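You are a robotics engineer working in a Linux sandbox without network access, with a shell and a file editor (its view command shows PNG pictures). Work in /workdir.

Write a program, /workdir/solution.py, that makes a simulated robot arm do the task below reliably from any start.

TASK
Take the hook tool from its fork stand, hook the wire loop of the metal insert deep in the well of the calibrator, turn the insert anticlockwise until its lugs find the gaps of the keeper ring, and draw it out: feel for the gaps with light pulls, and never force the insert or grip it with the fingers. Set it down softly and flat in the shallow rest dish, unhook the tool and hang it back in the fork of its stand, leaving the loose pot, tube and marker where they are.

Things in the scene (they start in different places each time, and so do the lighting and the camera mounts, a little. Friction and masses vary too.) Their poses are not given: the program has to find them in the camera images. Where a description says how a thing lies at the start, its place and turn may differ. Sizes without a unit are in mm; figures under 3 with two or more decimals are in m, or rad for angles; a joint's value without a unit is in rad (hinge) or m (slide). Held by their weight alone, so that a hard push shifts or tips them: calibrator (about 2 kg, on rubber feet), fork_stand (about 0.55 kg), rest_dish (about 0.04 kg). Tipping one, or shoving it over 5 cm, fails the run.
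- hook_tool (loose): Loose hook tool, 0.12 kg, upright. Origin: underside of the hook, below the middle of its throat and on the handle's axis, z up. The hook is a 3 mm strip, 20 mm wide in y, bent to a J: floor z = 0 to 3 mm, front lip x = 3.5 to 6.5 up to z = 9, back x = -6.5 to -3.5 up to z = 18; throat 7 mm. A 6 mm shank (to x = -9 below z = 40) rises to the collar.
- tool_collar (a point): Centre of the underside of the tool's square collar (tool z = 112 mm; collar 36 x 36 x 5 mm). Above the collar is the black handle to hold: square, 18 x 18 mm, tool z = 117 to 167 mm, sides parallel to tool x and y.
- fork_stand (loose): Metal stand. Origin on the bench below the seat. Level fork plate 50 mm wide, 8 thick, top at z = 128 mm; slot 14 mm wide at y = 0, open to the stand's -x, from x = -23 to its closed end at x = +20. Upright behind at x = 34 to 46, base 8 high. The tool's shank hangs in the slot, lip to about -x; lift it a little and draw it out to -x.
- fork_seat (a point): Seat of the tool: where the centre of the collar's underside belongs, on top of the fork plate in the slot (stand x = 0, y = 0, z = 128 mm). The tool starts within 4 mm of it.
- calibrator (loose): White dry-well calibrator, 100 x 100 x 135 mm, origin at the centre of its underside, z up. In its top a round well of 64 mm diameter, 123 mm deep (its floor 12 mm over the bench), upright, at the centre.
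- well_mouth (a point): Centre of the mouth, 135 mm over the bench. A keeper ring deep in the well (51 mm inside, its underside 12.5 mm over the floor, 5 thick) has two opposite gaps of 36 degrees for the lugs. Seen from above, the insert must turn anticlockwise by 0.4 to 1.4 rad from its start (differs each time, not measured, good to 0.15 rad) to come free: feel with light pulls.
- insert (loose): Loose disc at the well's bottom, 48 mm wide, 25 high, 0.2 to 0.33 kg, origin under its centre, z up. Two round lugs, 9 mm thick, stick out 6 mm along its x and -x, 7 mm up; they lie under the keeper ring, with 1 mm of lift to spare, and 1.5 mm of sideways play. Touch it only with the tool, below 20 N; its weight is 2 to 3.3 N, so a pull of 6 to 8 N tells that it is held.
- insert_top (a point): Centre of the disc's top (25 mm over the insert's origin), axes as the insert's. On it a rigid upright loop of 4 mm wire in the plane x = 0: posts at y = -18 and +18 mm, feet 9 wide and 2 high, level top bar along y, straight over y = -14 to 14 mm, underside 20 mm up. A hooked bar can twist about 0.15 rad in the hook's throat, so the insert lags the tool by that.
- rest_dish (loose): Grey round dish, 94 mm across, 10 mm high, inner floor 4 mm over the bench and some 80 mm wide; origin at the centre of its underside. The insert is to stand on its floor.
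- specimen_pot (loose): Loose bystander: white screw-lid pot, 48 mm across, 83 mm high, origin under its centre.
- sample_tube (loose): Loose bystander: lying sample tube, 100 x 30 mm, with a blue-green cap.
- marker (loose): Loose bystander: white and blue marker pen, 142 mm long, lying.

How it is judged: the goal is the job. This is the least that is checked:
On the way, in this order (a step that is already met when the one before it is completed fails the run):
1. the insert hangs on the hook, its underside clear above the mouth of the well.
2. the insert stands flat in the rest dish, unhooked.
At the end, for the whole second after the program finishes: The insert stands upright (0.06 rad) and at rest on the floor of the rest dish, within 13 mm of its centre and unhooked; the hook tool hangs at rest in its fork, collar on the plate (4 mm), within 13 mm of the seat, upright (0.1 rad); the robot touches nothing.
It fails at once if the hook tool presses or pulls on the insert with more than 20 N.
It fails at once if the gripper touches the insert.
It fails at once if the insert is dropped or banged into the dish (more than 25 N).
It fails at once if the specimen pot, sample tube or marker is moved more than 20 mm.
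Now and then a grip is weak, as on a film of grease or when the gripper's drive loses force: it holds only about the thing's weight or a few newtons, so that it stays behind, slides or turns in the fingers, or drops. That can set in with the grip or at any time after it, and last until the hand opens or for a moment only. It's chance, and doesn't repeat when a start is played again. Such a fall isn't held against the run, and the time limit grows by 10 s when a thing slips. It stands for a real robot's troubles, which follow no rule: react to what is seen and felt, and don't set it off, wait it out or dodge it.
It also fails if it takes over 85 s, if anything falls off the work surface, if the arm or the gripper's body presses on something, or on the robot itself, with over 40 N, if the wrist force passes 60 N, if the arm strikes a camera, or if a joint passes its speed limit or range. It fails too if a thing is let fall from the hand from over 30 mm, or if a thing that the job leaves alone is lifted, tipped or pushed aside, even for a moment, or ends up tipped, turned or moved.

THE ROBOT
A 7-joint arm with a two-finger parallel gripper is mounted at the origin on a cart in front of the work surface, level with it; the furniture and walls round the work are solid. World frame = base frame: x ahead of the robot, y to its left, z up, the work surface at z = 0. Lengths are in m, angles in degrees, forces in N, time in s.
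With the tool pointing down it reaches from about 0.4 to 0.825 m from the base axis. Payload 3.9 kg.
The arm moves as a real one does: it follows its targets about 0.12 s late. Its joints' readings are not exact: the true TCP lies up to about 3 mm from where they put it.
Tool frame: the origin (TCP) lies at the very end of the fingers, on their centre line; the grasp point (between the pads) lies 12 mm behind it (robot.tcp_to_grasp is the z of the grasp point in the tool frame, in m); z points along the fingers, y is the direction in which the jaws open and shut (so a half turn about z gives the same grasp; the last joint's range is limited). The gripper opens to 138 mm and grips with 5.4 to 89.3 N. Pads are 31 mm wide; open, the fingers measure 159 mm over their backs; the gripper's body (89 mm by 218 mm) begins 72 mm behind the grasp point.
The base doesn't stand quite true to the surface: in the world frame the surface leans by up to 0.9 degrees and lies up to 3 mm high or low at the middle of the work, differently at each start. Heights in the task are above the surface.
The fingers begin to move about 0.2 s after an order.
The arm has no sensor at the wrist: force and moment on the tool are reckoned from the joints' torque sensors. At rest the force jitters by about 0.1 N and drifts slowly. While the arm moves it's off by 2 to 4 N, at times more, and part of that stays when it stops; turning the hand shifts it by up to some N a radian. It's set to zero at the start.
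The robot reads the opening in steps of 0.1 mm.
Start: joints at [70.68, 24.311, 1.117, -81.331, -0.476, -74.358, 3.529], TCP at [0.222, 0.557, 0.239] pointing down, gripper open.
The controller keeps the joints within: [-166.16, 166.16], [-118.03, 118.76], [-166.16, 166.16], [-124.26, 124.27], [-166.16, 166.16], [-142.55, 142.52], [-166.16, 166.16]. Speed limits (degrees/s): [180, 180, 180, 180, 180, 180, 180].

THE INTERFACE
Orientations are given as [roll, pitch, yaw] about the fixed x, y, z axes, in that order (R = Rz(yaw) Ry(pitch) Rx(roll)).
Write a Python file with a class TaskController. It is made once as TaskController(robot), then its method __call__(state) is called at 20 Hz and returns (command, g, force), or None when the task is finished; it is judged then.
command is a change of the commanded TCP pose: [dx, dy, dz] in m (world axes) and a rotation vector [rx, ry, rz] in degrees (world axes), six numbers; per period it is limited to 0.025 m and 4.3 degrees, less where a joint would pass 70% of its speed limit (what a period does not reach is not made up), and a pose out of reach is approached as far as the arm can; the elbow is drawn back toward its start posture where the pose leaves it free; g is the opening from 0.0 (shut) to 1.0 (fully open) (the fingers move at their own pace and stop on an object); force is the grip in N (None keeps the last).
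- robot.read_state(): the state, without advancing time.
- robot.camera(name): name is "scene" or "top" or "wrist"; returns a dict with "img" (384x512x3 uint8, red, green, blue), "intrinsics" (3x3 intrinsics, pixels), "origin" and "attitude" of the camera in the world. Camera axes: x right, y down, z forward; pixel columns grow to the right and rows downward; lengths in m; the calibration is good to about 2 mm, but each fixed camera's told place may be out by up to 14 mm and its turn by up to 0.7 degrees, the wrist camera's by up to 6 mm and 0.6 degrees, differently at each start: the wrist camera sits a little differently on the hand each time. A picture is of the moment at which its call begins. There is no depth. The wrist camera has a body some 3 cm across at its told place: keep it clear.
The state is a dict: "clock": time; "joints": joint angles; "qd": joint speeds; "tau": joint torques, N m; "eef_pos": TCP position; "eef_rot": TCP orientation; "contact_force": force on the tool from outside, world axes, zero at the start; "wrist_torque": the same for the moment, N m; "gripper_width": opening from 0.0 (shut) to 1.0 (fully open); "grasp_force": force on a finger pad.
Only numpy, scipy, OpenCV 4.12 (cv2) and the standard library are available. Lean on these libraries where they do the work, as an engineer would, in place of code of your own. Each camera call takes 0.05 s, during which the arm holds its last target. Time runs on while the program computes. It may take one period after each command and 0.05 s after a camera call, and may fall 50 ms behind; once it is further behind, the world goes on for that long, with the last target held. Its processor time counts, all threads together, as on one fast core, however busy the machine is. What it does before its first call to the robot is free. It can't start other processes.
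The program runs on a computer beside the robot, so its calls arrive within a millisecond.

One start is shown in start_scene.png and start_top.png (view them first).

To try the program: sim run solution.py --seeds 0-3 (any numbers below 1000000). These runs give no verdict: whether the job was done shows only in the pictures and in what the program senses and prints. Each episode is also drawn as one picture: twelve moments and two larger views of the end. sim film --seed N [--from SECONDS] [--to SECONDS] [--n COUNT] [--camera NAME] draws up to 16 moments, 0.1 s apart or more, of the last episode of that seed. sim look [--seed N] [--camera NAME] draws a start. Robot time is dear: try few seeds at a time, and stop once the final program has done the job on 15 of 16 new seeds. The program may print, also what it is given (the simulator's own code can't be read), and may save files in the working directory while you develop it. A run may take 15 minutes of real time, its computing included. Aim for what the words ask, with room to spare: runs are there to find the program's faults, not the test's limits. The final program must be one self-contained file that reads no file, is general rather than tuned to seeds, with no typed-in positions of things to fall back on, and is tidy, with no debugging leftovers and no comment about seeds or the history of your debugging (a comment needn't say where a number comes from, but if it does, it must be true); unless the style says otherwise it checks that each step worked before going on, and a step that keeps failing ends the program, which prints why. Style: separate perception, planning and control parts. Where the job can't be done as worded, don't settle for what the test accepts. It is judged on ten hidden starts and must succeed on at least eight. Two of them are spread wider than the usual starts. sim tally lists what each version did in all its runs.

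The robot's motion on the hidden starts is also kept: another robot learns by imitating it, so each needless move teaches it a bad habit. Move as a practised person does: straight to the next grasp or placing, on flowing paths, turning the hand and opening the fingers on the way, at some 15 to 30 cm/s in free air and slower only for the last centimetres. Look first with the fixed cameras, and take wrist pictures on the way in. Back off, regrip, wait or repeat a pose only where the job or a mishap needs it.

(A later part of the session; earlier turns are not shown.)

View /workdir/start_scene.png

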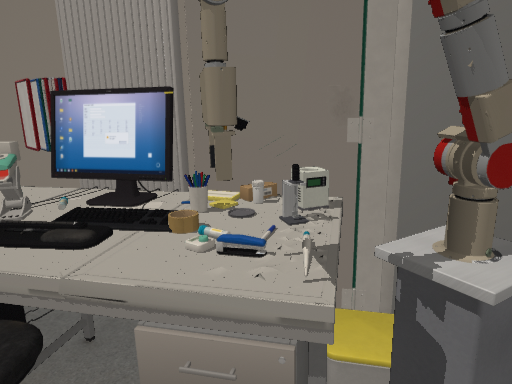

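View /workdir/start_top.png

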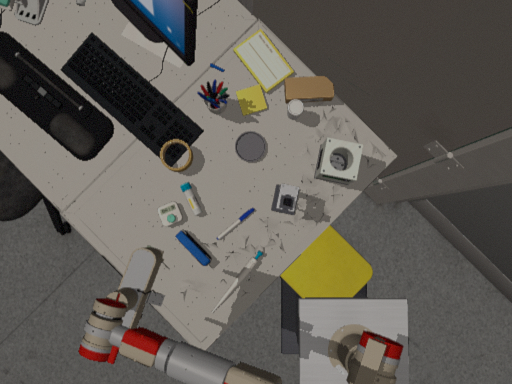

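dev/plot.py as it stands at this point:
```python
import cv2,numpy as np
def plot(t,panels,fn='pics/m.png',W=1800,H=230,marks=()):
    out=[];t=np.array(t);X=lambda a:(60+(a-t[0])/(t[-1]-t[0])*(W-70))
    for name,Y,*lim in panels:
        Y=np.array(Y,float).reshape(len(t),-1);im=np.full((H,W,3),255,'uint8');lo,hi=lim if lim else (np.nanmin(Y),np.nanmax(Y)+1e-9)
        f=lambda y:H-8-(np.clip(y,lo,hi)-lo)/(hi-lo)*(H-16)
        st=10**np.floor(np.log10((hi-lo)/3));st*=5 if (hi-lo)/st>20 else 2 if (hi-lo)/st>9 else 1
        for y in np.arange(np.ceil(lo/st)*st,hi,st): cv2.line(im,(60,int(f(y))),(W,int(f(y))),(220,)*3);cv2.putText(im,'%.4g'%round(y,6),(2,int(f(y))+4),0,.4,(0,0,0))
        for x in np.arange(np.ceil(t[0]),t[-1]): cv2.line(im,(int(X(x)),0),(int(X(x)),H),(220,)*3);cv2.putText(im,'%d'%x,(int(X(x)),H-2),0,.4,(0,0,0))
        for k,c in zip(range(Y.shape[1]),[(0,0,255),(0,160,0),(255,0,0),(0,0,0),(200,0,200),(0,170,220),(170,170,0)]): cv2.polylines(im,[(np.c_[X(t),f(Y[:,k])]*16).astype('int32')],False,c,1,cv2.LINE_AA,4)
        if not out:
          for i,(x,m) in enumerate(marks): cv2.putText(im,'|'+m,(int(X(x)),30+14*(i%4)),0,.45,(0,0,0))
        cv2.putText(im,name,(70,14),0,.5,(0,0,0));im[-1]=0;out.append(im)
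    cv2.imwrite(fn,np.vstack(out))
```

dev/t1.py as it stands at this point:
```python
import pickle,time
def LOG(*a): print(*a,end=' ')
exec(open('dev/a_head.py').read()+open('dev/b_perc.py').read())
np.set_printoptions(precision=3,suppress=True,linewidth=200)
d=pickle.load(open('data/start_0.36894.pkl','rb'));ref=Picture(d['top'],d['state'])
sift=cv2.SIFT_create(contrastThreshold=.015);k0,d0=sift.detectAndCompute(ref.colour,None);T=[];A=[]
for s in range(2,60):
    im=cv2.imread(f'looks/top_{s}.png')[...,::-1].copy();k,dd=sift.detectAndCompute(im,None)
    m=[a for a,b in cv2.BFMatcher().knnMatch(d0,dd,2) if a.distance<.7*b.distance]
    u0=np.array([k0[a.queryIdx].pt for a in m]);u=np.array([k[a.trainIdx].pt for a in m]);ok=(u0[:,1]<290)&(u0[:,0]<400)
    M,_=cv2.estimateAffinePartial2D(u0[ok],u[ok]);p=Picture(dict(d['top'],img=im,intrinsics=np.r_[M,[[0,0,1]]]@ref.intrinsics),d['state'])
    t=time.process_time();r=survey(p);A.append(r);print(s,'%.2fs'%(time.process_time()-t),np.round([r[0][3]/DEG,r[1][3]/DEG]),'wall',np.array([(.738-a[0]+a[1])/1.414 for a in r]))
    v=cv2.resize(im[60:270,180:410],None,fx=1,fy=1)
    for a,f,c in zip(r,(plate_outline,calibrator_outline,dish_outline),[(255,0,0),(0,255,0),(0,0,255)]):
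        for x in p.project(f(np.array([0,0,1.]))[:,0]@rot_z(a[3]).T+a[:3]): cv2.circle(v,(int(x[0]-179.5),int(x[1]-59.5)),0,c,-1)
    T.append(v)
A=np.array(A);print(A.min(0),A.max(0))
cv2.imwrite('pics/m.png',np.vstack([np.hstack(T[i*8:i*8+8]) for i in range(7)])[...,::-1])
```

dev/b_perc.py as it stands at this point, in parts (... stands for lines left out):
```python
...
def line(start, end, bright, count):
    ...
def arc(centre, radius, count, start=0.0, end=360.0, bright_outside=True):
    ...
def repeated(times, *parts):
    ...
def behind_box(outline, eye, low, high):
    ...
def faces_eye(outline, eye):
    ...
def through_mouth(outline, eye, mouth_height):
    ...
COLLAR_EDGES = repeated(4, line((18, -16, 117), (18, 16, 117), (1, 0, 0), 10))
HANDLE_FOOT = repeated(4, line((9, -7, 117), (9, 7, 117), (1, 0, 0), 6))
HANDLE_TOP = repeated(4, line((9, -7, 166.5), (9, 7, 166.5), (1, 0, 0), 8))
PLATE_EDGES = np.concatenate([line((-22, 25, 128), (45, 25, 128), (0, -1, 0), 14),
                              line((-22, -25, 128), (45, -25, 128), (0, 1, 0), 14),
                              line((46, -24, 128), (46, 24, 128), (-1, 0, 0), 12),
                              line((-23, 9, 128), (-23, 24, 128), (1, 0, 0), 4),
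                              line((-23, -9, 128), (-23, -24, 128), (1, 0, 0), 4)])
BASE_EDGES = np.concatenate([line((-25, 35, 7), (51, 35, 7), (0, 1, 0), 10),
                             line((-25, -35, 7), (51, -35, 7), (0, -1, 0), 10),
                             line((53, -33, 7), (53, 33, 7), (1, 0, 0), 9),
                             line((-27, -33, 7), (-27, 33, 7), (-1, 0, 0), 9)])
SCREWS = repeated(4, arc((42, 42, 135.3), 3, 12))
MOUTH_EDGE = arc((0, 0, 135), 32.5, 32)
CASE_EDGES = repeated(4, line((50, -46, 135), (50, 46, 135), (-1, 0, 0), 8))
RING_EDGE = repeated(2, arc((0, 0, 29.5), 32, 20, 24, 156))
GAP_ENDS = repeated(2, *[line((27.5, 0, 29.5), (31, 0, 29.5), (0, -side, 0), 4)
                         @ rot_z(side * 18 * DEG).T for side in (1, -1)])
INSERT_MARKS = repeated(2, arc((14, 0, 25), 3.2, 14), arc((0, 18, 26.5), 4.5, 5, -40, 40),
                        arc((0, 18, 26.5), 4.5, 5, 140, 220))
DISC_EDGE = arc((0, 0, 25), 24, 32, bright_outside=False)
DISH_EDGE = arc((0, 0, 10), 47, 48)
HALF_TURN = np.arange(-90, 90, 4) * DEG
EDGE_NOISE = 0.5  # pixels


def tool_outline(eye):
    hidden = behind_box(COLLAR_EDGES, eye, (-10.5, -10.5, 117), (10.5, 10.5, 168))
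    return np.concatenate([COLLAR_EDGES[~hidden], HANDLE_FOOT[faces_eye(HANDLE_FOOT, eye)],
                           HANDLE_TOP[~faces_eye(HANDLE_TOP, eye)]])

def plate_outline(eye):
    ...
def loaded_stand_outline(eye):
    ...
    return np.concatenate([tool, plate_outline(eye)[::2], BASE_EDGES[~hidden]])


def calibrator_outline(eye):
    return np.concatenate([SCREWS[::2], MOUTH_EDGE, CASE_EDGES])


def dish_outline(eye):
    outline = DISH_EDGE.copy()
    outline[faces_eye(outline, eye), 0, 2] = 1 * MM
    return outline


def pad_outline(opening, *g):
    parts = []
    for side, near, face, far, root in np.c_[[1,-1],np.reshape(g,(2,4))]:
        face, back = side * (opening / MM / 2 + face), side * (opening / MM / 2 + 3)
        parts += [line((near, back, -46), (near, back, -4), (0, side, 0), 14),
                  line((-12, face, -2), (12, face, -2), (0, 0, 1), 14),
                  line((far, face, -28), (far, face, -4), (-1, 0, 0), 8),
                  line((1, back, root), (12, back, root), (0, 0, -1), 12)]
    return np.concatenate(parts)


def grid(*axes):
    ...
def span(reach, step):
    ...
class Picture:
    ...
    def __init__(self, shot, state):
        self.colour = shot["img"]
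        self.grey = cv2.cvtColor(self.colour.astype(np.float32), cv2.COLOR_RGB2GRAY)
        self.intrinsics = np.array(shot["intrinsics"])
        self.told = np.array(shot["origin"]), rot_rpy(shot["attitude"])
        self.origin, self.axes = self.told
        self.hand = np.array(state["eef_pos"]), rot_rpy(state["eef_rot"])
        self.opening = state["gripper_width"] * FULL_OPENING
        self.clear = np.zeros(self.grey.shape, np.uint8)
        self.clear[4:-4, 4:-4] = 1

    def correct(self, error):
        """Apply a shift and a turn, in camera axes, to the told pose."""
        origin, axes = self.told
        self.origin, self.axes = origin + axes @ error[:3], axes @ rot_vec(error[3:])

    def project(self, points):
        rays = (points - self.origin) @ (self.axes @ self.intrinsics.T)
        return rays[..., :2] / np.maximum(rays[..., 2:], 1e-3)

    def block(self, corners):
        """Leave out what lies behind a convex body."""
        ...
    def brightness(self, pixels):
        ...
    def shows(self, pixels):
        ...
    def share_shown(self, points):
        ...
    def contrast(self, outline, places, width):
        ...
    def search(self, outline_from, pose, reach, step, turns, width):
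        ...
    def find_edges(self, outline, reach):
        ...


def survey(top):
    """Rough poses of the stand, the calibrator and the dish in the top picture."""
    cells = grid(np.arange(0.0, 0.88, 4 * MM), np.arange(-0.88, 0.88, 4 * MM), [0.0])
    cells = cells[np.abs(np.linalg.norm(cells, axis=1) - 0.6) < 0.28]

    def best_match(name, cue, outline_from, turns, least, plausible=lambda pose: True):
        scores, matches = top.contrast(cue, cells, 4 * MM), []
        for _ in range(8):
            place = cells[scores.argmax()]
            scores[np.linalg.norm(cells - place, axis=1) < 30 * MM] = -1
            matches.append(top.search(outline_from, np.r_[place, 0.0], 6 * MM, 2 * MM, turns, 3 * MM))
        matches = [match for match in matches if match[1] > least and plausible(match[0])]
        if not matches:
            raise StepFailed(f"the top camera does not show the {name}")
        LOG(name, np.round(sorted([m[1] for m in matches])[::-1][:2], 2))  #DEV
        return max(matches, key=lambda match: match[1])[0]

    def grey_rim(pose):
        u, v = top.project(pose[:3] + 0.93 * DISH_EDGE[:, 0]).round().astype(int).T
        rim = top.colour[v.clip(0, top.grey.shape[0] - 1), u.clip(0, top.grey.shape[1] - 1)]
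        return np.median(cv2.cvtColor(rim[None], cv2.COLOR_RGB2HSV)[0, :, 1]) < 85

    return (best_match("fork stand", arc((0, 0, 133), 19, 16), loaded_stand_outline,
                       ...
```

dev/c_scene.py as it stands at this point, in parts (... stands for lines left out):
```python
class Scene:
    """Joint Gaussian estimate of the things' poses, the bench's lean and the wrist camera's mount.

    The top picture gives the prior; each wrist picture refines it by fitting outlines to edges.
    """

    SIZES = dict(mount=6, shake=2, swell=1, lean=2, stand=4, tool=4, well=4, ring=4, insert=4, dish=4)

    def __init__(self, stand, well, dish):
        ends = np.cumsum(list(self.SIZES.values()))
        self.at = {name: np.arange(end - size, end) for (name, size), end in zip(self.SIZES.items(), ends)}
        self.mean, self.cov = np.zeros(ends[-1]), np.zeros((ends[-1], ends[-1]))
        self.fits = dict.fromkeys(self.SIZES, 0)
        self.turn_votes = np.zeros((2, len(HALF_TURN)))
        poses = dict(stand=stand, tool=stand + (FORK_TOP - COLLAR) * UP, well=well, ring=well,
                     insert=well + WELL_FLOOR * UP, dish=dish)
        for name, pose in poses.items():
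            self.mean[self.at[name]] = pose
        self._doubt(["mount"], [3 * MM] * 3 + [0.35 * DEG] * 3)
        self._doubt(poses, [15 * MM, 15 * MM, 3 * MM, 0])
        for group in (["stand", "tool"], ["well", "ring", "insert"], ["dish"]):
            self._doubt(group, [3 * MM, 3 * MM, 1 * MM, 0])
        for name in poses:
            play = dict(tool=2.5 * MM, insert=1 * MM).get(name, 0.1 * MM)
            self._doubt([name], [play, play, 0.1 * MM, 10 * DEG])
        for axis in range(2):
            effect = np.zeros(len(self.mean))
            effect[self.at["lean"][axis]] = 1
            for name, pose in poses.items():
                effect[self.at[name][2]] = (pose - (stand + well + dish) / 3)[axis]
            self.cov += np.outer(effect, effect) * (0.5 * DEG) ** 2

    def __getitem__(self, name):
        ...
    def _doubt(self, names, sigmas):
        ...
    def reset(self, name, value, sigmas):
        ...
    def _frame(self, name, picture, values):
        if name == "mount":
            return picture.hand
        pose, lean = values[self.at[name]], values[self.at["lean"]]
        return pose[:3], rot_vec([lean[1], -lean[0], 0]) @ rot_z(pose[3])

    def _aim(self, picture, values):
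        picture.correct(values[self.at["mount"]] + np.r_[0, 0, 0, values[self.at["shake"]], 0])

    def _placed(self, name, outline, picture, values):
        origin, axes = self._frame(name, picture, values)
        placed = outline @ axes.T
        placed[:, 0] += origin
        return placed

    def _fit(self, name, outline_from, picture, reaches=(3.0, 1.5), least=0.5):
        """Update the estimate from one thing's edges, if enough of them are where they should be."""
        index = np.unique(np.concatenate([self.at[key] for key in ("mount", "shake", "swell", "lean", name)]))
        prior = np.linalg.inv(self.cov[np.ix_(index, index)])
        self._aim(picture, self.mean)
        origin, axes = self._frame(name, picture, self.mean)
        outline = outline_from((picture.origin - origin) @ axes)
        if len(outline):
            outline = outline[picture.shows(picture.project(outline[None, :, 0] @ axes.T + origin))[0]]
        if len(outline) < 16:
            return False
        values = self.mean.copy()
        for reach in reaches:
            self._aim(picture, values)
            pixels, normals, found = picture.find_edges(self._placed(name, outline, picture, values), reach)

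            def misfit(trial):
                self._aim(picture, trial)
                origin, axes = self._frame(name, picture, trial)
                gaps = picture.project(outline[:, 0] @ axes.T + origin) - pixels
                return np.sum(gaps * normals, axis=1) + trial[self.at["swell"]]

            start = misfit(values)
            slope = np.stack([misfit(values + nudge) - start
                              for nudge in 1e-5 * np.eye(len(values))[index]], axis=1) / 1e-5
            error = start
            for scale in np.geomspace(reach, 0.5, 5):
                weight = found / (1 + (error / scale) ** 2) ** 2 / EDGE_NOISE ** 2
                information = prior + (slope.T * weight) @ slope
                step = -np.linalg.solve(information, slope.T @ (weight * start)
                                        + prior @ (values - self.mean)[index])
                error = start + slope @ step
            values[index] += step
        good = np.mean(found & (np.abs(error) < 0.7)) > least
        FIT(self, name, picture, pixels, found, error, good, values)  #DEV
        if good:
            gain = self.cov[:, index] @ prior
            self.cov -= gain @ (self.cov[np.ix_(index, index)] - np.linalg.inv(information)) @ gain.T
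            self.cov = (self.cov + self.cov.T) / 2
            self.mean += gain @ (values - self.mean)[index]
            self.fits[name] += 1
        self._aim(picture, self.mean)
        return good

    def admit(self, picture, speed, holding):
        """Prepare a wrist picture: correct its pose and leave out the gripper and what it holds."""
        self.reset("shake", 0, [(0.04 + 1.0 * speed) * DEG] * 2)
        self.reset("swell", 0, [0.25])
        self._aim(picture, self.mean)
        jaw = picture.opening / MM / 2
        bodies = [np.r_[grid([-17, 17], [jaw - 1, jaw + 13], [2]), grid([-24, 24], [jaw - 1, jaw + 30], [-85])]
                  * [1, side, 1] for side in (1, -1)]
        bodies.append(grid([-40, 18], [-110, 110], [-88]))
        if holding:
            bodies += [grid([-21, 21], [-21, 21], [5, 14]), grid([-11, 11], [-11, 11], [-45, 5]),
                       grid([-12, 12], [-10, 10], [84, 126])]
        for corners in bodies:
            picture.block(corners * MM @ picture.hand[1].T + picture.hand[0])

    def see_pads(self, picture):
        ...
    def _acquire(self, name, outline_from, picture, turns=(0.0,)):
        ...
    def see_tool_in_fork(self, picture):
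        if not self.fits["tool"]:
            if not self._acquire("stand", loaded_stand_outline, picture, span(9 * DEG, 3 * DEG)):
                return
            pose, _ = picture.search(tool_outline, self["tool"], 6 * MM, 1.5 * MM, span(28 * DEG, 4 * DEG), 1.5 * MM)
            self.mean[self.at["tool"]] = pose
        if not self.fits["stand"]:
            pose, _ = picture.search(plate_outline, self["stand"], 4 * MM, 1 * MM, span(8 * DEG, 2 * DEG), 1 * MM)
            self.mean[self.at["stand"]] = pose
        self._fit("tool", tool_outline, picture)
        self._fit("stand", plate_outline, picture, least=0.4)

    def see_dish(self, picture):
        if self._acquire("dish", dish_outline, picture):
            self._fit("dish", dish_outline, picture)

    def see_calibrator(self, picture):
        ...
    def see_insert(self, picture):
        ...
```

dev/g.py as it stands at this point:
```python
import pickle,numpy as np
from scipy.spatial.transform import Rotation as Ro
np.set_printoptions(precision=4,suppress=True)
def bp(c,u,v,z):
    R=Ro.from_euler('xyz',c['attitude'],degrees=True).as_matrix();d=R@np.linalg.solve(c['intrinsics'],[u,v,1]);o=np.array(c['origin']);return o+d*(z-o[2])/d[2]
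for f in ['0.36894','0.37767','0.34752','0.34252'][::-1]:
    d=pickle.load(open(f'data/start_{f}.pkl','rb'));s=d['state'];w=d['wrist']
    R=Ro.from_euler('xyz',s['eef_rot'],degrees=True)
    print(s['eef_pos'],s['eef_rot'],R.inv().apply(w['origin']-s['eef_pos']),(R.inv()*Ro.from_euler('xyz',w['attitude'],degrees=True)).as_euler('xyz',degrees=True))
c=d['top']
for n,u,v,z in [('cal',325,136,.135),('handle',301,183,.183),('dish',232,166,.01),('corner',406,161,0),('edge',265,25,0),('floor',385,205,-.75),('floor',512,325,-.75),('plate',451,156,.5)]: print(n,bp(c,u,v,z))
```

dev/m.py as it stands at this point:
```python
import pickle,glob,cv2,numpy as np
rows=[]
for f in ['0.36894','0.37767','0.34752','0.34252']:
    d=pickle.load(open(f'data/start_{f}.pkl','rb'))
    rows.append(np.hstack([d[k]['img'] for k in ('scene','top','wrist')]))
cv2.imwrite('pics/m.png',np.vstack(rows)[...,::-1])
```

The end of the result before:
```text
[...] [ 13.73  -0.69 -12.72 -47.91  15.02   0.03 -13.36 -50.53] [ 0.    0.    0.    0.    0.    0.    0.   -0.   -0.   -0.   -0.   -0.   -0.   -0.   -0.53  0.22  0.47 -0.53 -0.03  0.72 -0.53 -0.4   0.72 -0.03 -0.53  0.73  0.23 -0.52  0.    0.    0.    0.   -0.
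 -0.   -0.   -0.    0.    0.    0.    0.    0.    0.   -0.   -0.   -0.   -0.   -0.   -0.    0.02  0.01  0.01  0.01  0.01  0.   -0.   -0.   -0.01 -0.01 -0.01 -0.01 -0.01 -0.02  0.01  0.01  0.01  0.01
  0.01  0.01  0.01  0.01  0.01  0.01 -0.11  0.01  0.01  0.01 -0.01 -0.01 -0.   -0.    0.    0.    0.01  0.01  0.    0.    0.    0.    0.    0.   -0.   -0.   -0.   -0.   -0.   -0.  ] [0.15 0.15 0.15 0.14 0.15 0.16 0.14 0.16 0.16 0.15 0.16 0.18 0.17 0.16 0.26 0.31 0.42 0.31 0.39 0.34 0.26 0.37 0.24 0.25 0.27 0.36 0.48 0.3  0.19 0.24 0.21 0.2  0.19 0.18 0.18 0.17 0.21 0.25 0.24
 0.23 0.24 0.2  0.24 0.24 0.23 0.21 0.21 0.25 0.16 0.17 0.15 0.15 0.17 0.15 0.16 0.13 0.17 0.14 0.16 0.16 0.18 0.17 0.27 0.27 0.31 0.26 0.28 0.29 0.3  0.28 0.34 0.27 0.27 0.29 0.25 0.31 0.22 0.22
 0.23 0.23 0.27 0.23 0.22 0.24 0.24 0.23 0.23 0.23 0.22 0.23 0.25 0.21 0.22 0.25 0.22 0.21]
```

```bash
cd /workdir; export OMP_NUM_THREADS=1; python3 - <<'E'
s=open('dev/b_perc.py').read()
s=s.replace('''def pad_outline(opening, *g):
''','''def pad_outline(opening):
    """The black finger pads, in the hand's frame, as averaged over many wrist pictures."""
''').replace("np.c_[[1,-1],np.reshape(g,(2,4))]","((1, 13.7, -0.7, -12.7, -47.9), (-1, 15.0, 0.0, -13.4, -50.5))")
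a=s.index('def dish_outline');b=s.index('def pad_outline')
s=s[:a]+'''def dish_outline(eye):
    floor = DISH_FLOOR_EDGE[faces_eye(DISH_FLOOR_EDGE, eye)]
    return np.concatenate([DISH_EDGE, floor])


'''+s[b:]
s=s.replace("HALF_TURN =","DISH_FLOOR_EDGE = arc((0, 0, 4), 41, 48, bright_outside=False)\nHALF_TURN =")
a=s.index('    def grey_rim')
s=s[:a]+'''    def could_be_dish(pose):
        u, v = top.project(pose[:3] + 0.93 * DISH_EDGE[:, 0]).round().astype(int).T
        rim = top.colour[v.clip(0, top.grey.shape[0] - 1), u.clip(0, top.grey.shape[1] - 1)]
        grey = np.median(cv2.cvtColor(rim[None], cv2.COLOR_RGB2HSV)[0, :, 1]) < 85
        return grey and all(np.linalg.norm((pose - other)[:2]) > 70 * MM for other in (stand, well))

    stand = best_match("fork stand", arc((0, 0, 133), 19, 16), loaded_stand_outline,
                       np.arange(-180, 180, 10) * DEG)
    well = best_match("calibrator", MOUTH_EDGE[::2], calibrator_outline, np.arange(-45, 45, 4) * DEG)
    return stand, well, best_match("rest dish", DISH_EDGE[::2], lambda eye: DISH_EDGE, [0.0], could_be_dish)


def bench_edges(top):
    """Points along the long straight edges in the top picture: a wall may stand at any of them."""
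    edges = cv2.Canny(cv2.GaussianBlur(top.grey, (0, 0), 1).astype(np.uint8), 30, 70)
    lines = cv2.HoughLinesP(edges, 1, 0.5 * DEG, 50, minLineLength=70, maxLineGap=12)
    if lines is None:
        return np.zeros((0, 2))
    pixels = np.concatenate([np.linspace(ends[:2], ends[2:], 50) for ends in lines[:, 0]])
    rays = np.c_[pixels, np.ones(len(pixels))] @ (top.axes @ np.linalg.inv(top.intrinsics)).T
    return (top.origin - rays * top.origin[2] / rays[:, 2:])[:, :2]


'''
s=s.replace("turns, least, plausible","turns, plausible").replace("match[1] > least","match[1] > 0.45")
open('dev/b_perc.py','w').write(s)
s=open('dev/c_scene.py').read()
s=s.replace("mount=6, shake","mount=6, skew=3, shake").replace('''        self._doubt(poses, [15''','''        self._doubt(["skew"], [0.2 * DEG] * 3)
        self._doubt(poses, [15''').replace("[3 * MM] * 3 + [0.35 * DEG] * 3","[3 * MM] * 3 + [0.3 * DEG] * 3")
s=s.replace('''        if name == "mount":
            return picture.hand
''','''        if name == "mount":
            return picture.hand
''').replace('''values[self.at["shake"]], 0])''','''values[self.at["shake"]], 0],
                        values[self.at["skew"]])''').replace('("mount", "shake",','("mount", "skew", "shake",')
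s=s.replace('''        self.reset("shake", 0, [(0.04''','''        drift = 0.15 * MM + 0.005 * np.linalg.norm(picture.hand[0] - self.last_place)
        self.last_place = picture.hand[0]
        self._doubt(self.THINGS, [drift] * 3)
        self.reset("shake", 0, [(0.04''').replace('''        self.turn_votes =''','''        self.last_place = stand[:3]
        self.turn_votes =''').replace('''    SIZES = dict(mount=6, skew=3, shake=2, swell=1, lean=2, stand=4, tool=4, well=4, ring=4, insert=4, dish=4)''','''    THINGS = ("stand", "tool", "well", "ring", "insert", "dish")
    SIZES = dict(mount=6,  # the wrist camera's shift and turn on the hand
                 skew=3,  # the hand's turn against the joints' readings
                 shake=2,  # one picture's own aiming error
                 swell=1,  # how far one picture's dark areas spread, in pixels
                 lean=2,  # the bench's slope
                 **dict.fromkeys(THINGS, 4))''')
s=s.replace("least=0.5):","least=0.5, noise=0.5):").replace("EDGE_NOISE","noise").replace('self._fit("dish", dish_outline, picture)','self._fit("dish", dish_outline, picture, least=0.35, noise=2.0)').replace('plate_outline, picture, least=0.4)','plate_outline, picture, least=0.4, noise=0.7)')
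open('dev/c_scene.py','w').write(s)
s=open('dev/b_perc.py').read()
s=s.replace("EDGE_NOISE = 0.5  # pixels\n","")
s=s.replace('''        self.told = np.array(shot["origin"]), rot_rpy(shot["attitude"])
        self.origin, self.axes = self.told
        self.hand = np.array(state["eef_pos"]), rot_rpy(state["eef_rot"])
''','''        self.origin, self.axes = np.array(shot["origin"]), rot_rpy(shot["attitude"])
        self.hand = np.array(state["eef_pos"]), rot_rpy(state["eef_rot"])
        self.told = self.origin, self.axes, *self.hand
''')
a=s.index('    def correct');b=s.index('    def project')
s=s[:a]+'''    def correct(self, mount, skew):
        """Shift and turn the told camera in its own axes (mount), then turn the whole hand (skew)."""
        origin, axes, tcp, hand_axes = self.told
        skew = rot_vec(skew)
        self.origin = tcp + skew @ (origin + axes @ mount[:3] - tcp)
        self.axes = skew @ axes @ rot_vec(mount[3:])
        self.hand = tcp, skew @ hand_axes

'''+s[b:]
open('dev/b_perc.py','w').write(s)
s=open('dev/a_head.py').read()
s=s.replace("from scipy.spatial","from scipy.signal.windows import tukey\nfrom scipy.spatial")
open('dev/a_head.py','w').write(s)
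E
cat > dev/e_ctrl.py <<'E'
# ======================================================================================
# Control
# ======================================================================================
# The arm's geometry and servo behaviour, fitted to its own readings.
START_JOINTS = np.array([70.68, 24.311, 1.117, -81.331, -0.476, -74.358, 3.529]) * DEG
JOINT_AXES = np.array([[0, 0, 1], [0, 1, 0], [0, 0, 1], [0, -1, 0], [0, 0, 1], [0, -1, 0], [0, 0, 1]])
LINKS = np.array([[0, 0, 233.9], [0, 65.6, 0], [0, 0, 501.9], [0, -57.0, 0],
                  [0, 0, 406.2], [0, -41.4, 0], [0, 0, 342.8]]) * MM
ELBOW_PULL = 0.0245 * np.array([0, 1, 1, 1, 1, 1, 0])  # toward the start posture, per period
STICTION = np.array([0, 0.22, 0.12, 0.25, 0.07, 0.07, 0]) * DEG  # target lead that nearly frees a joint
SERVO_SETTLING = 0.22  # time in which the servo takes over such a lead, ...
SERVO_CALM = 11 * DEG  # ... which it does only while all joints are slower than this


def kinematics(joints):
    """TCP position, hand axes and Jacobian."""
    frame, axes, links = np.eye(3), [], []
    for axis, link, angle in zip(JOINT_AXES, LINKS, joints):
        frame = frame @ rot_vec(axis * angle)
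        axes.append(frame @ axis)
        links.append(frame @ link)
    levers = np.cumsum(links[::-1], axis=0)[::-1]
    return levers[0], frame @ rot_z(np.pi), np.r_[np.cross(axes, levers).T, np.transpose(axes)]


def hand_axes(yaw):
    return rot_z(yaw) @ np.diag([1.0, -1.0, -1.0])


class Arm:
    """Plays smooth, overlapping moves, and leads each joint through its stiction when it reverses."""

    def __init__(self):
        self.joints = START_JOINTS.copy()
        self.sent = kinematics(self.joints)[:2]
        self.pose = np.r_[self.sent[0], np.arctan2(self.sent[1][1, 0], self.sent[1][0, 0])]
        self.steps = np.zeros((0, 4))
        self.heading = np.zeros(7)
        self.lead = np.zeros(7)

    @property
    def goal(self):
        return self.pose + self.steps.sum(axis=0)

    @property
    def time_left(self):
        return len(self.steps) * PERIOD

    def move(self, goal, speed, ramp=0.4, blend=0.0, turn_rate=80 * DEG):
        """Add a move from the present goal to a new one, begun blend seconds before the others end."""
        change = goal - self.goal
        cruise = max(np.linalg.norm(change[:3]) / speed, abs(change[3]) / turn_rate, ramp)
        count = int(np.ceil((cruise + ramp) / PERIOD))
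        profile = tukey(count + 1, 2 * ramp / (cruise + ramp))[1:-1]
        first = max(0, len(self.steps) - round(blend / PERIOD))
        end = first + len(profile)
        self.steps = np.pad(self.steps, ((0, max(0, end - len(self.steps))), (0, 0)))
        self.steps[first:end] += np.outer(profile / profile.sum(), change)

    def steer(self, goal):
        """Bend the moves under way toward a corrected goal."""
        self.move(goal, 0.06, ramp=0.25, blend=self.time_left, turn_rate=50 * DEG)

    def halt(self):
        self.steps = self.steps[:0]

    def command(self):
        """Advance by one period and return the change of the commanded TCP pose."""
        if len(self.steps):
            self.pose, self.steps = self.pose + self.steps[0], self.steps[1:]
        wanted = self.pose[:3], hand_axes(self.pose[3])
        before = self.joints
        for pull in (ELBOW_PULL, 0):
            *reached, jacobian = kinematics(self.joints)
            drawn = pull * (START_JOINTS - self.joints)
            inverse = np.linalg.pinv(jacobian)
            self.joints = self.joints + drawn + inverse @ (self._gap(reached, wanted) - jacobian @ drawn)
        motion = self.joints - before
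        heading = np.clip(self.heading + np.clip(motion / (0.015 * DEG), -1, 1), -1, 1)
        if np.abs(motion).max() < SERVO_CALM * PERIOD:
            self.lead *= np.exp(-PERIOD / SERVO_SETTLING)
        self.lead += STICTION * (heading - self.heading)
        self.heading = heading
        change = self._gap(self.sent, wanted) + jacobian @ self.lead
        change /= max(1, np.linalg.norm(change[:3]) / (24 * MM), np.linalg.norm(change[3:]) / (4.25 * DEG),
                      np.abs(inverse @ change).max() / (5.8 * DEG))
        self.sent = self.sent[0] + change[:3], rot_vec(change[3:]) @ self.sent[1]
        return np.r_[change[:3], change[3:] / DEG]

    @staticmethod
    def _gap(start, end):
        return np.r_[end[0] - start[0], Rotation.from_matrix(end[1] @ start[1].T).as_rotvec()]


E
cat > dev/dbg.py <<'E'


import pickle as _pk, time as _tm
_D = dict(log=[], pics=[], marks=[], fits=[], text=[], t=0.0)
def LOG(*a):
    with np.printoptions(precision=2, suppress=True, linewidth=200):
        _D['text'].append('%.2f ' % _D['t'] + ' '.join(map(str, a)))
def MARK(m, *a):
    _D['marks'].append((_D['t'], m)); LOG('##', m, *a)
def FIT(s, name, pic, px, found, err, good, v):
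    ok = found & (np.abs(err) < .7); p = v[s.at[name]]
    LOG('  fit', name, good, len(px), '%.2f' % ok.mean(), p[:3] * 1e3, p[3:] / DEG, v[s.at['swell']], v[s.at['shake']] / DEG)
    _D['fits'].append((len(_D['pics']) - 1, name, px, ok, good))
class _R:
    def __init__(s, r): s.r = r
    def read_state(s): return s.r.read_state()
    def camera(s, n):
        st = s.r.read_state(); c = s.r.camera(n); _D['pics'].append(dict(c, state=st, name=n)); return c
_TC = TaskController
class TaskController(_TC):
    def __init__(s, r): super().__init__(_R(r))
    def __call__(s, st):
        _D['t'] = st['clock']
        try: r = super().__call__(st)
        except Exception:
            import traceback; print(traceback.format_exc()); r = None
        _D['log'].append(('', s.arm.pose.copy(), st))
        if r is None:
            k = '%.5f' % _D['pics'][0]['origin'][0]; print('KEY', k)
            _pk.dump(_D, open('/workdir/data/run_%s.pkl' % k, 'wb'))
        return r
E
cat > dev/go.sh <<'E'
#!/bin/bash
cd /workdir; cat dev/[a-f]_*.py dev/dbg.py $2 > dev/try.py
sim run dev/try.py --seeds $1 | tee data/out.txt | grep -v -e KEY -e 'printed:'
awk '/^seed [0-9]+:/{s=$2;sub(":","",s)} /KEY/{print "mv data/run_"$2".pkl data/s"s".pkl"}' data/out.txt | sh
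E
chmod +x dev/go.sh
cat > dev/f_job.py <<'E'
class TaskController:
    def __init__(self, robot):
        self.robot=robot; self.arm=Arm(); self.opening=FULL_OPENING; self.job=self.run(); self.forces=deque(maxlen=8)
    def __call__(self, state):
        self.state=state; self.forces.append(state['contact_force'])
        try: next(self.job)
        except StopIteration: return None
        return self.arm.command(), self.opening/FULL_OPENING, 45
    def picture(self,name):
        st=self.robot.read_state(); return Picture(self.robot.camera(name),st)
    def look(self,holding):
        p=self.picture('wrist'); v=np.linalg.norm(kinematics(self.arm.joints)[2][:3]@self.state['qd']*DEG); self.scene.admit(p,v,holding); return p
    def until(self,left=0):
        while self.arm.time_left>left+1e-6: yield
    def wait(self,t):
        for _ in range(round(t/PERIOD)): yield
    def pull(self,top):
        f0=np.mean(self.forces,0)[2]; self.arm.move(top,2*MM,.1)
        while self.arm.time_left:
            yield
            if f0-self.forces[-1][2]>5:
                self.arm.halt(); MARK('held',self.state['eef_pos'][2]*1e3,top[2]*1e3); return True
        return False
    def run(self):
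        arm=self.arm
        S=self.scene=Scene(*survey(self.picture('top'))); S.see_pads(self.picture('wrist'))
        off=lambda p,x=0,z=0: p+np.r_[rot_z(p[3])@[x*MM,0,z*MM],0]
        grasp=lambda: S['tool']+124*MM*UP-TURN*np.pi/2
        g=grasp(); g[2]=arm.pose[2]; arm.move(g,.28,.6); self.opening=60*MM
        for t in (1.1,.7,.3):
            yield from self.until(t); p=self.look(False); S.see_tool_in_fork(p); g=grasp(); g[2]=arm.pose[2]; arm.steer(g); yield; S.see_dish(p)
        arm.move(grasp(),.14,blend=.4)
        yield from self.wait(.45); p=self.look(False); S.see_tool_in_fork(p); arm.steer(grasp())
        yield from self.until(); yield from self.wait(.2); MARK('close'); p=self.look(False); S.see_tool_in_fork(p); self.opening=0
        yield from self.wait(.7); self.look(True)
        seat=S['stand']+(16+124)*MM*UP; hy=lambda p,y: np.r_[p[:3],y]; yaw=arm.goal[3]
        arm.move(hy(off(seat,0,8),yaw),.05,.25); arm.move(hy(off(seat,-44,30),yaw),.12,.3,.2)
        arm.move(hy(off(seat,-44,145),yaw),.25,.35,.4)
        yield from self.until(.3); p=self.look(True); S.see_calibrator(p) and S.see_insert(p)
        at=lambda x,z: off(S['insert'],x,z+124)-TURN*np.pi/2
        arm.move(at(15,149),.25,.6,.4);MARK('fly')
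        yield from self.until(.7)
        for t in range(2):
            p=self.look(True); S.see_calibrator(p) and S.see_insert(p); arm.steer(at(15,149)); yield from self.wait(.3)
        arm.move(at(15,60),.13,.35,.3); MARK('down')
        yield from self.until(.7);p=self.look(True); S.see_calibrator(p) and S.see_insert(p); arm.steer(at(15,60))
        arm.move(at(15,30.5),.04,.3,.35)
        yield from self.until(.2);p=self.look(True); S.see_calibrator(p) and S.see_insert(p)
        MARK('in'); arm.move(at(-.5,30.5),.025,.3,.1); arm.move(at(0,39.5),.015,.25,.05)
        yield from self.until(); yield from self.wait(.3); self.look(True); MARK('pull')
        yield from self.pull(at(0,48))
        g=arm.goal; g[2]=self.state['eef_pos'][2]-2*MM; arm.move(g,.02,.1); yield from self.until(); yield from self.wait(.3); self.look(True)
        turn=(S['ring'][3]-S['insert'][3])%np.pi+.15; MARK('turn',turn)
        g=g+turn*TURN; g[:2]=S['ring'][:2]; arm.move(g,.01,.5,turn_rate=40*DEG); yield from self.until(); yield from self.wait(.5); self.look(True); MARK('pull')
        if (yield from self.pull(g+5*MM*UP)):
            arm.move(g,.02,.1); yield from self.wait(1); return
        MARK('out'); arm.move(g+22*MM*UP,.02,.3); arm.move(g+145*MM*UP,.12,.4,.3); yield from self.until(.3); self.look(True)
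        yaw=(yaw+g[3])/2; d=lambda z: hy(S['dish']+(z+124)*MM*UP,yaw)
        arm.move(d(199),.22,.6,.3);MARK('carry'); yield from self.until(.4); S.see_dish(self.look(True)); arm.steer(d(199))
        arm.move(d(56),.18,.4,.3); arm.move(d(34.5),.02,.2,.3); yield from self.until(); self.look(True); MARK('unhook')
        g=arm.goal+np.r_[rot_z(yaw)@[0,15*MM,0],0]; arm.move(g,.04,.25); arm.move(g+126*MM*UP,.2,.4,.1); yield from self.until(.3); self.look(True)
        yaw=seat[3]-np.pi/2; arm.move(hy(off(seat,-44,145),yaw),.25,.6,.3); arm.move(hy(off(seat,-44,30),yaw),.2,.4,.4)
        yield from self.until(.3); S._fit('stand',plate_outline,self.look(True),least=.4); seat=S['stand']+(16+124)*MM*UP; MARK('hang')
        arm.move(hy(off(seat,0,8),yaw),.07,.3,.3); arm.move(hy(off(seat,0,0.5),yaw),.02,.2,.1); yield from self.until(); self.opening=60*MM; yield from self.wait(.5)
        arm.move(arm.goal+70*MM*UP,.2); yield from self.until(); S.see_tool_in_fork(self.look(False))
E
cat > dev/v.py <<'E'
import pickle,numpy as np,sys,cv2
from plot import plot
D=pickle.load(open('data/s%s.pkl'%sys.argv[1],'rb'));L=D['log']
a,b=map(float,sys.argv[2:4]) if len(sys.argv)>3 else (0,999)
L=[l for l in L if a<=l[2]['clock']<=b]
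g=lambda k:np.array([s[k] for _,_,s in L]);t=g('clock');q=np.array([l[1] for l in L]);te=np.r_[t[1:],t[-1]+.05]
tt=np.c_[te-.0499,te].ravel();qq=np.stack([np.r_[q[:1],q[:-1]],q],1).reshape(-1,4)
qd=np.array([np.interp(t-.117,tt,qq[:,i]) for i in range(4)]).T
F=g('contact_force');T=g('wrist_torque')
plot(t,[('z',np.c_[q[:,2],g('eef_pos')[:,2]]*1e3),('err',(g('eef_pos')-qd[:,:3])*1e3,-8,8),('Fxy',F[:,:2]),('Fz',F[:,2]),('grip F, width',np.c_[g('grasp_force'),g('gripper_width')*138],0,62),('speed, dt',np.c_[np.linalg.norm(np.gradient(g('eef_pos'),t,axis=0),axis=1),te-t],0,.35)],'pics/p.png',H=190,marks=D['marks'])
T=[]
for i,p in enumerate(D['pics']):
    if p['name']!='wrist' or not a<=p['state']['clock']<=b or i<2: continue
    im=cv2.resize((255*(p['img']/255.)**.7).astype('uint8'),None,fx=1.5,fy=1.5,interpolation=cv2.INTER_CUBIC)
    for k,n,px,ok,good in D['fits']:
        if k==i:
            for x,o in zip(px*1.5+.25,ok): cv2.circle(im,tuple(x.round().astype(int).tolist()),0,(0,255,0) if o else (255,0,0),-1)
    im=im[110:490,170:530].copy();cv2.putText(im,'%d: %.2f'%(i,p['state']['clock']),(3,14),0,.5,(255,255,0));T.append(im)
T=T+[T[0]*0]*(-len(T)%5);cv2.imwrite('pics/m.png',np.vstack([np.hstack(T[i:i+5]) for i in range(0,len(T),5)])[...,::-1])
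E
cat > dev/txt.py <<'E'
import pickle,sys
for s in sys.argv[1:]: print('## ==== seed',s);print('\n'.join(pickle.load(open('data/s%s.pkl'%s,'rb'))['text']))
E
dev/go.sh 0; python3 dev/txt.py 0; python3 dev/v.py 0
```

View /workdir/pics/p.png

View /workdir/pics/m.png

```text
seed 0: ran (31.21 s, 0.46 s of it while the program computed)
  peaks (forces smoothed over 0.04 s; joint_speed as a share of its limit): {'wrist_N': 5.32, 'joint_speed': 0.35}
seed 0 drawn, picture: /workdir/pics/film_7_0.png
1 run
## ==== seed 0
0.00 fork stand [0.83 0.5 ]
0.00 calibrator [0.87]
0.00 rest dish [0.95 0.72]
0.00   fit mount True 96 0.96 [-3.24 -3.33  0.84] [0.08 0.36 0.27] [-0.01] [0. 0.]
2.21 acquire stand 0.81
2.21   fit tool True 60 0.78 [494.54 194.76  17.89] [4.87] [0.04] [0.03 0.11]
2.21   fit stand True 30 1.00 [495.31 194.31  -2.01] [16.26] [0.36] [0.06 0.15]
2.31 acquire dish 0.87
2.31   fit dish True 77 0.43 [557.47 381.74  -0.21] [-0.] [0.36] [0.11 0.16]
2.66   fit tool True 62 0.90 [495.83 194.33  14.61] [5.] [0.16] [0.07 0.07]
2.66   fit stand True 48 0.46 [495.98 194.81  -1.38] [16.31] [0.15] [0.06 0.06]
2.76   fit dish True 31 0.58 [557.9  382.67   0.28] [-0.] [0.15] [0.06 0.06]
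3.21   fit tool True 60 0.83 [495.95 194.12  14.87] [4.99] [0.14] [-0.02  0.04]
3.21   fit stand True 40 0.62 [496.18 194.88  -1.61] [16.3] [0.2] [-0.01  0.04]
4.11 ## close
4.11   fit tool True 59 0.71 [495.75 193.34  15.54] [5.] [0.38] [-0.01 -0.  ]
4.11   fit stand True 27 0.63 [495.94 194.2   -0.9 ] [16.26] [0.49] [-0. -0.]
5.96 ## fly
6.66 acquire well 0.8
6.66   fit well True 48 0.92 [625.25 120.63  -0.32] [-19.88] [0.12] [0.07 0.03]
6.66 votes ring 50 0.34 0.25
6.66   fit ring True 20 1.00 [626.61 119.86   0.34] [47.68] [0.11] [ 0.17 -0.25]
6.66 votes insert -22 0.5 0.27
6.66   fit insert True 24 1.00 [627.01 120.33  12.33] [-23.48] [0.1] [ 0.18 -0.24]
7.01   fit well True 36 0.94 [626.27 120.25   0.67] [-19.91] [0.01] [ 0.1  -0.18]
7.01 votes ring 50 0.75 0.5
7.01   fit ring True 24 0.96 [626.1  120.35   0.54] [47.87] [0.03] [ 0.09 -0.16]
7.01 votes insert -26 1.11 0.6
7.01   fit insert True 38 0.84 [626.49 121.28  12.58] [-24.47] [0.05] [ 0.09 -0.16]
7.36 ## down
7.66   fit well True 36 0.94 [625.73 120.91   0.59] [-19.86] [-0.07] [ 0.03 -0.08]
7.66 votes ring 50 1.1 0.72
7.66   fit ring True 21 1.00 [625.57 120.91   0.59] [47.78] [-0.04] [ 0.03 -0.07]
7.66 votes insert -26 1.91 0.88
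7.66   fit insert True 40 0.90 [625.91 121.88  12.54] [-24.32] [0.02] [ 0.03 -0.07]
8.86   fit well True 27 1.00 [624.87 121.19   0.54] [-19.83] [0.04] [-0.   -0.02]
8.86 votes ring 50 1.26 0.83
8.86 votes insert -26 2.18 0.93
8.86 ## in
11.06 ## pull
12.16 ## held 177.3423656523768 184.52049264162704
12.66 ## turn 1.4100862147339321
15.71 ## pull
18.31 ## out
20.26 ## carry
21.71   fit dish True 49 0.61 [557.27 382.67   1.25] [-0.] [0.] [-0.05  0.05]
24.01 ## unhook
27.11   fit stand True 33 0.76 [495.92 195.12  -1.61] [16.26] [0.08] [-0. -0.]
27.11 ## hang
29.86   fit tool False 62 0.34 [496.39 195.28  14.02] [5.01] [-0.07] [0.01 0.02]
29.86   fit stand True 41 0.51 [495.61 195.43  -2.08] [16.29] [0.09] [ 0.01 -0.01]
```

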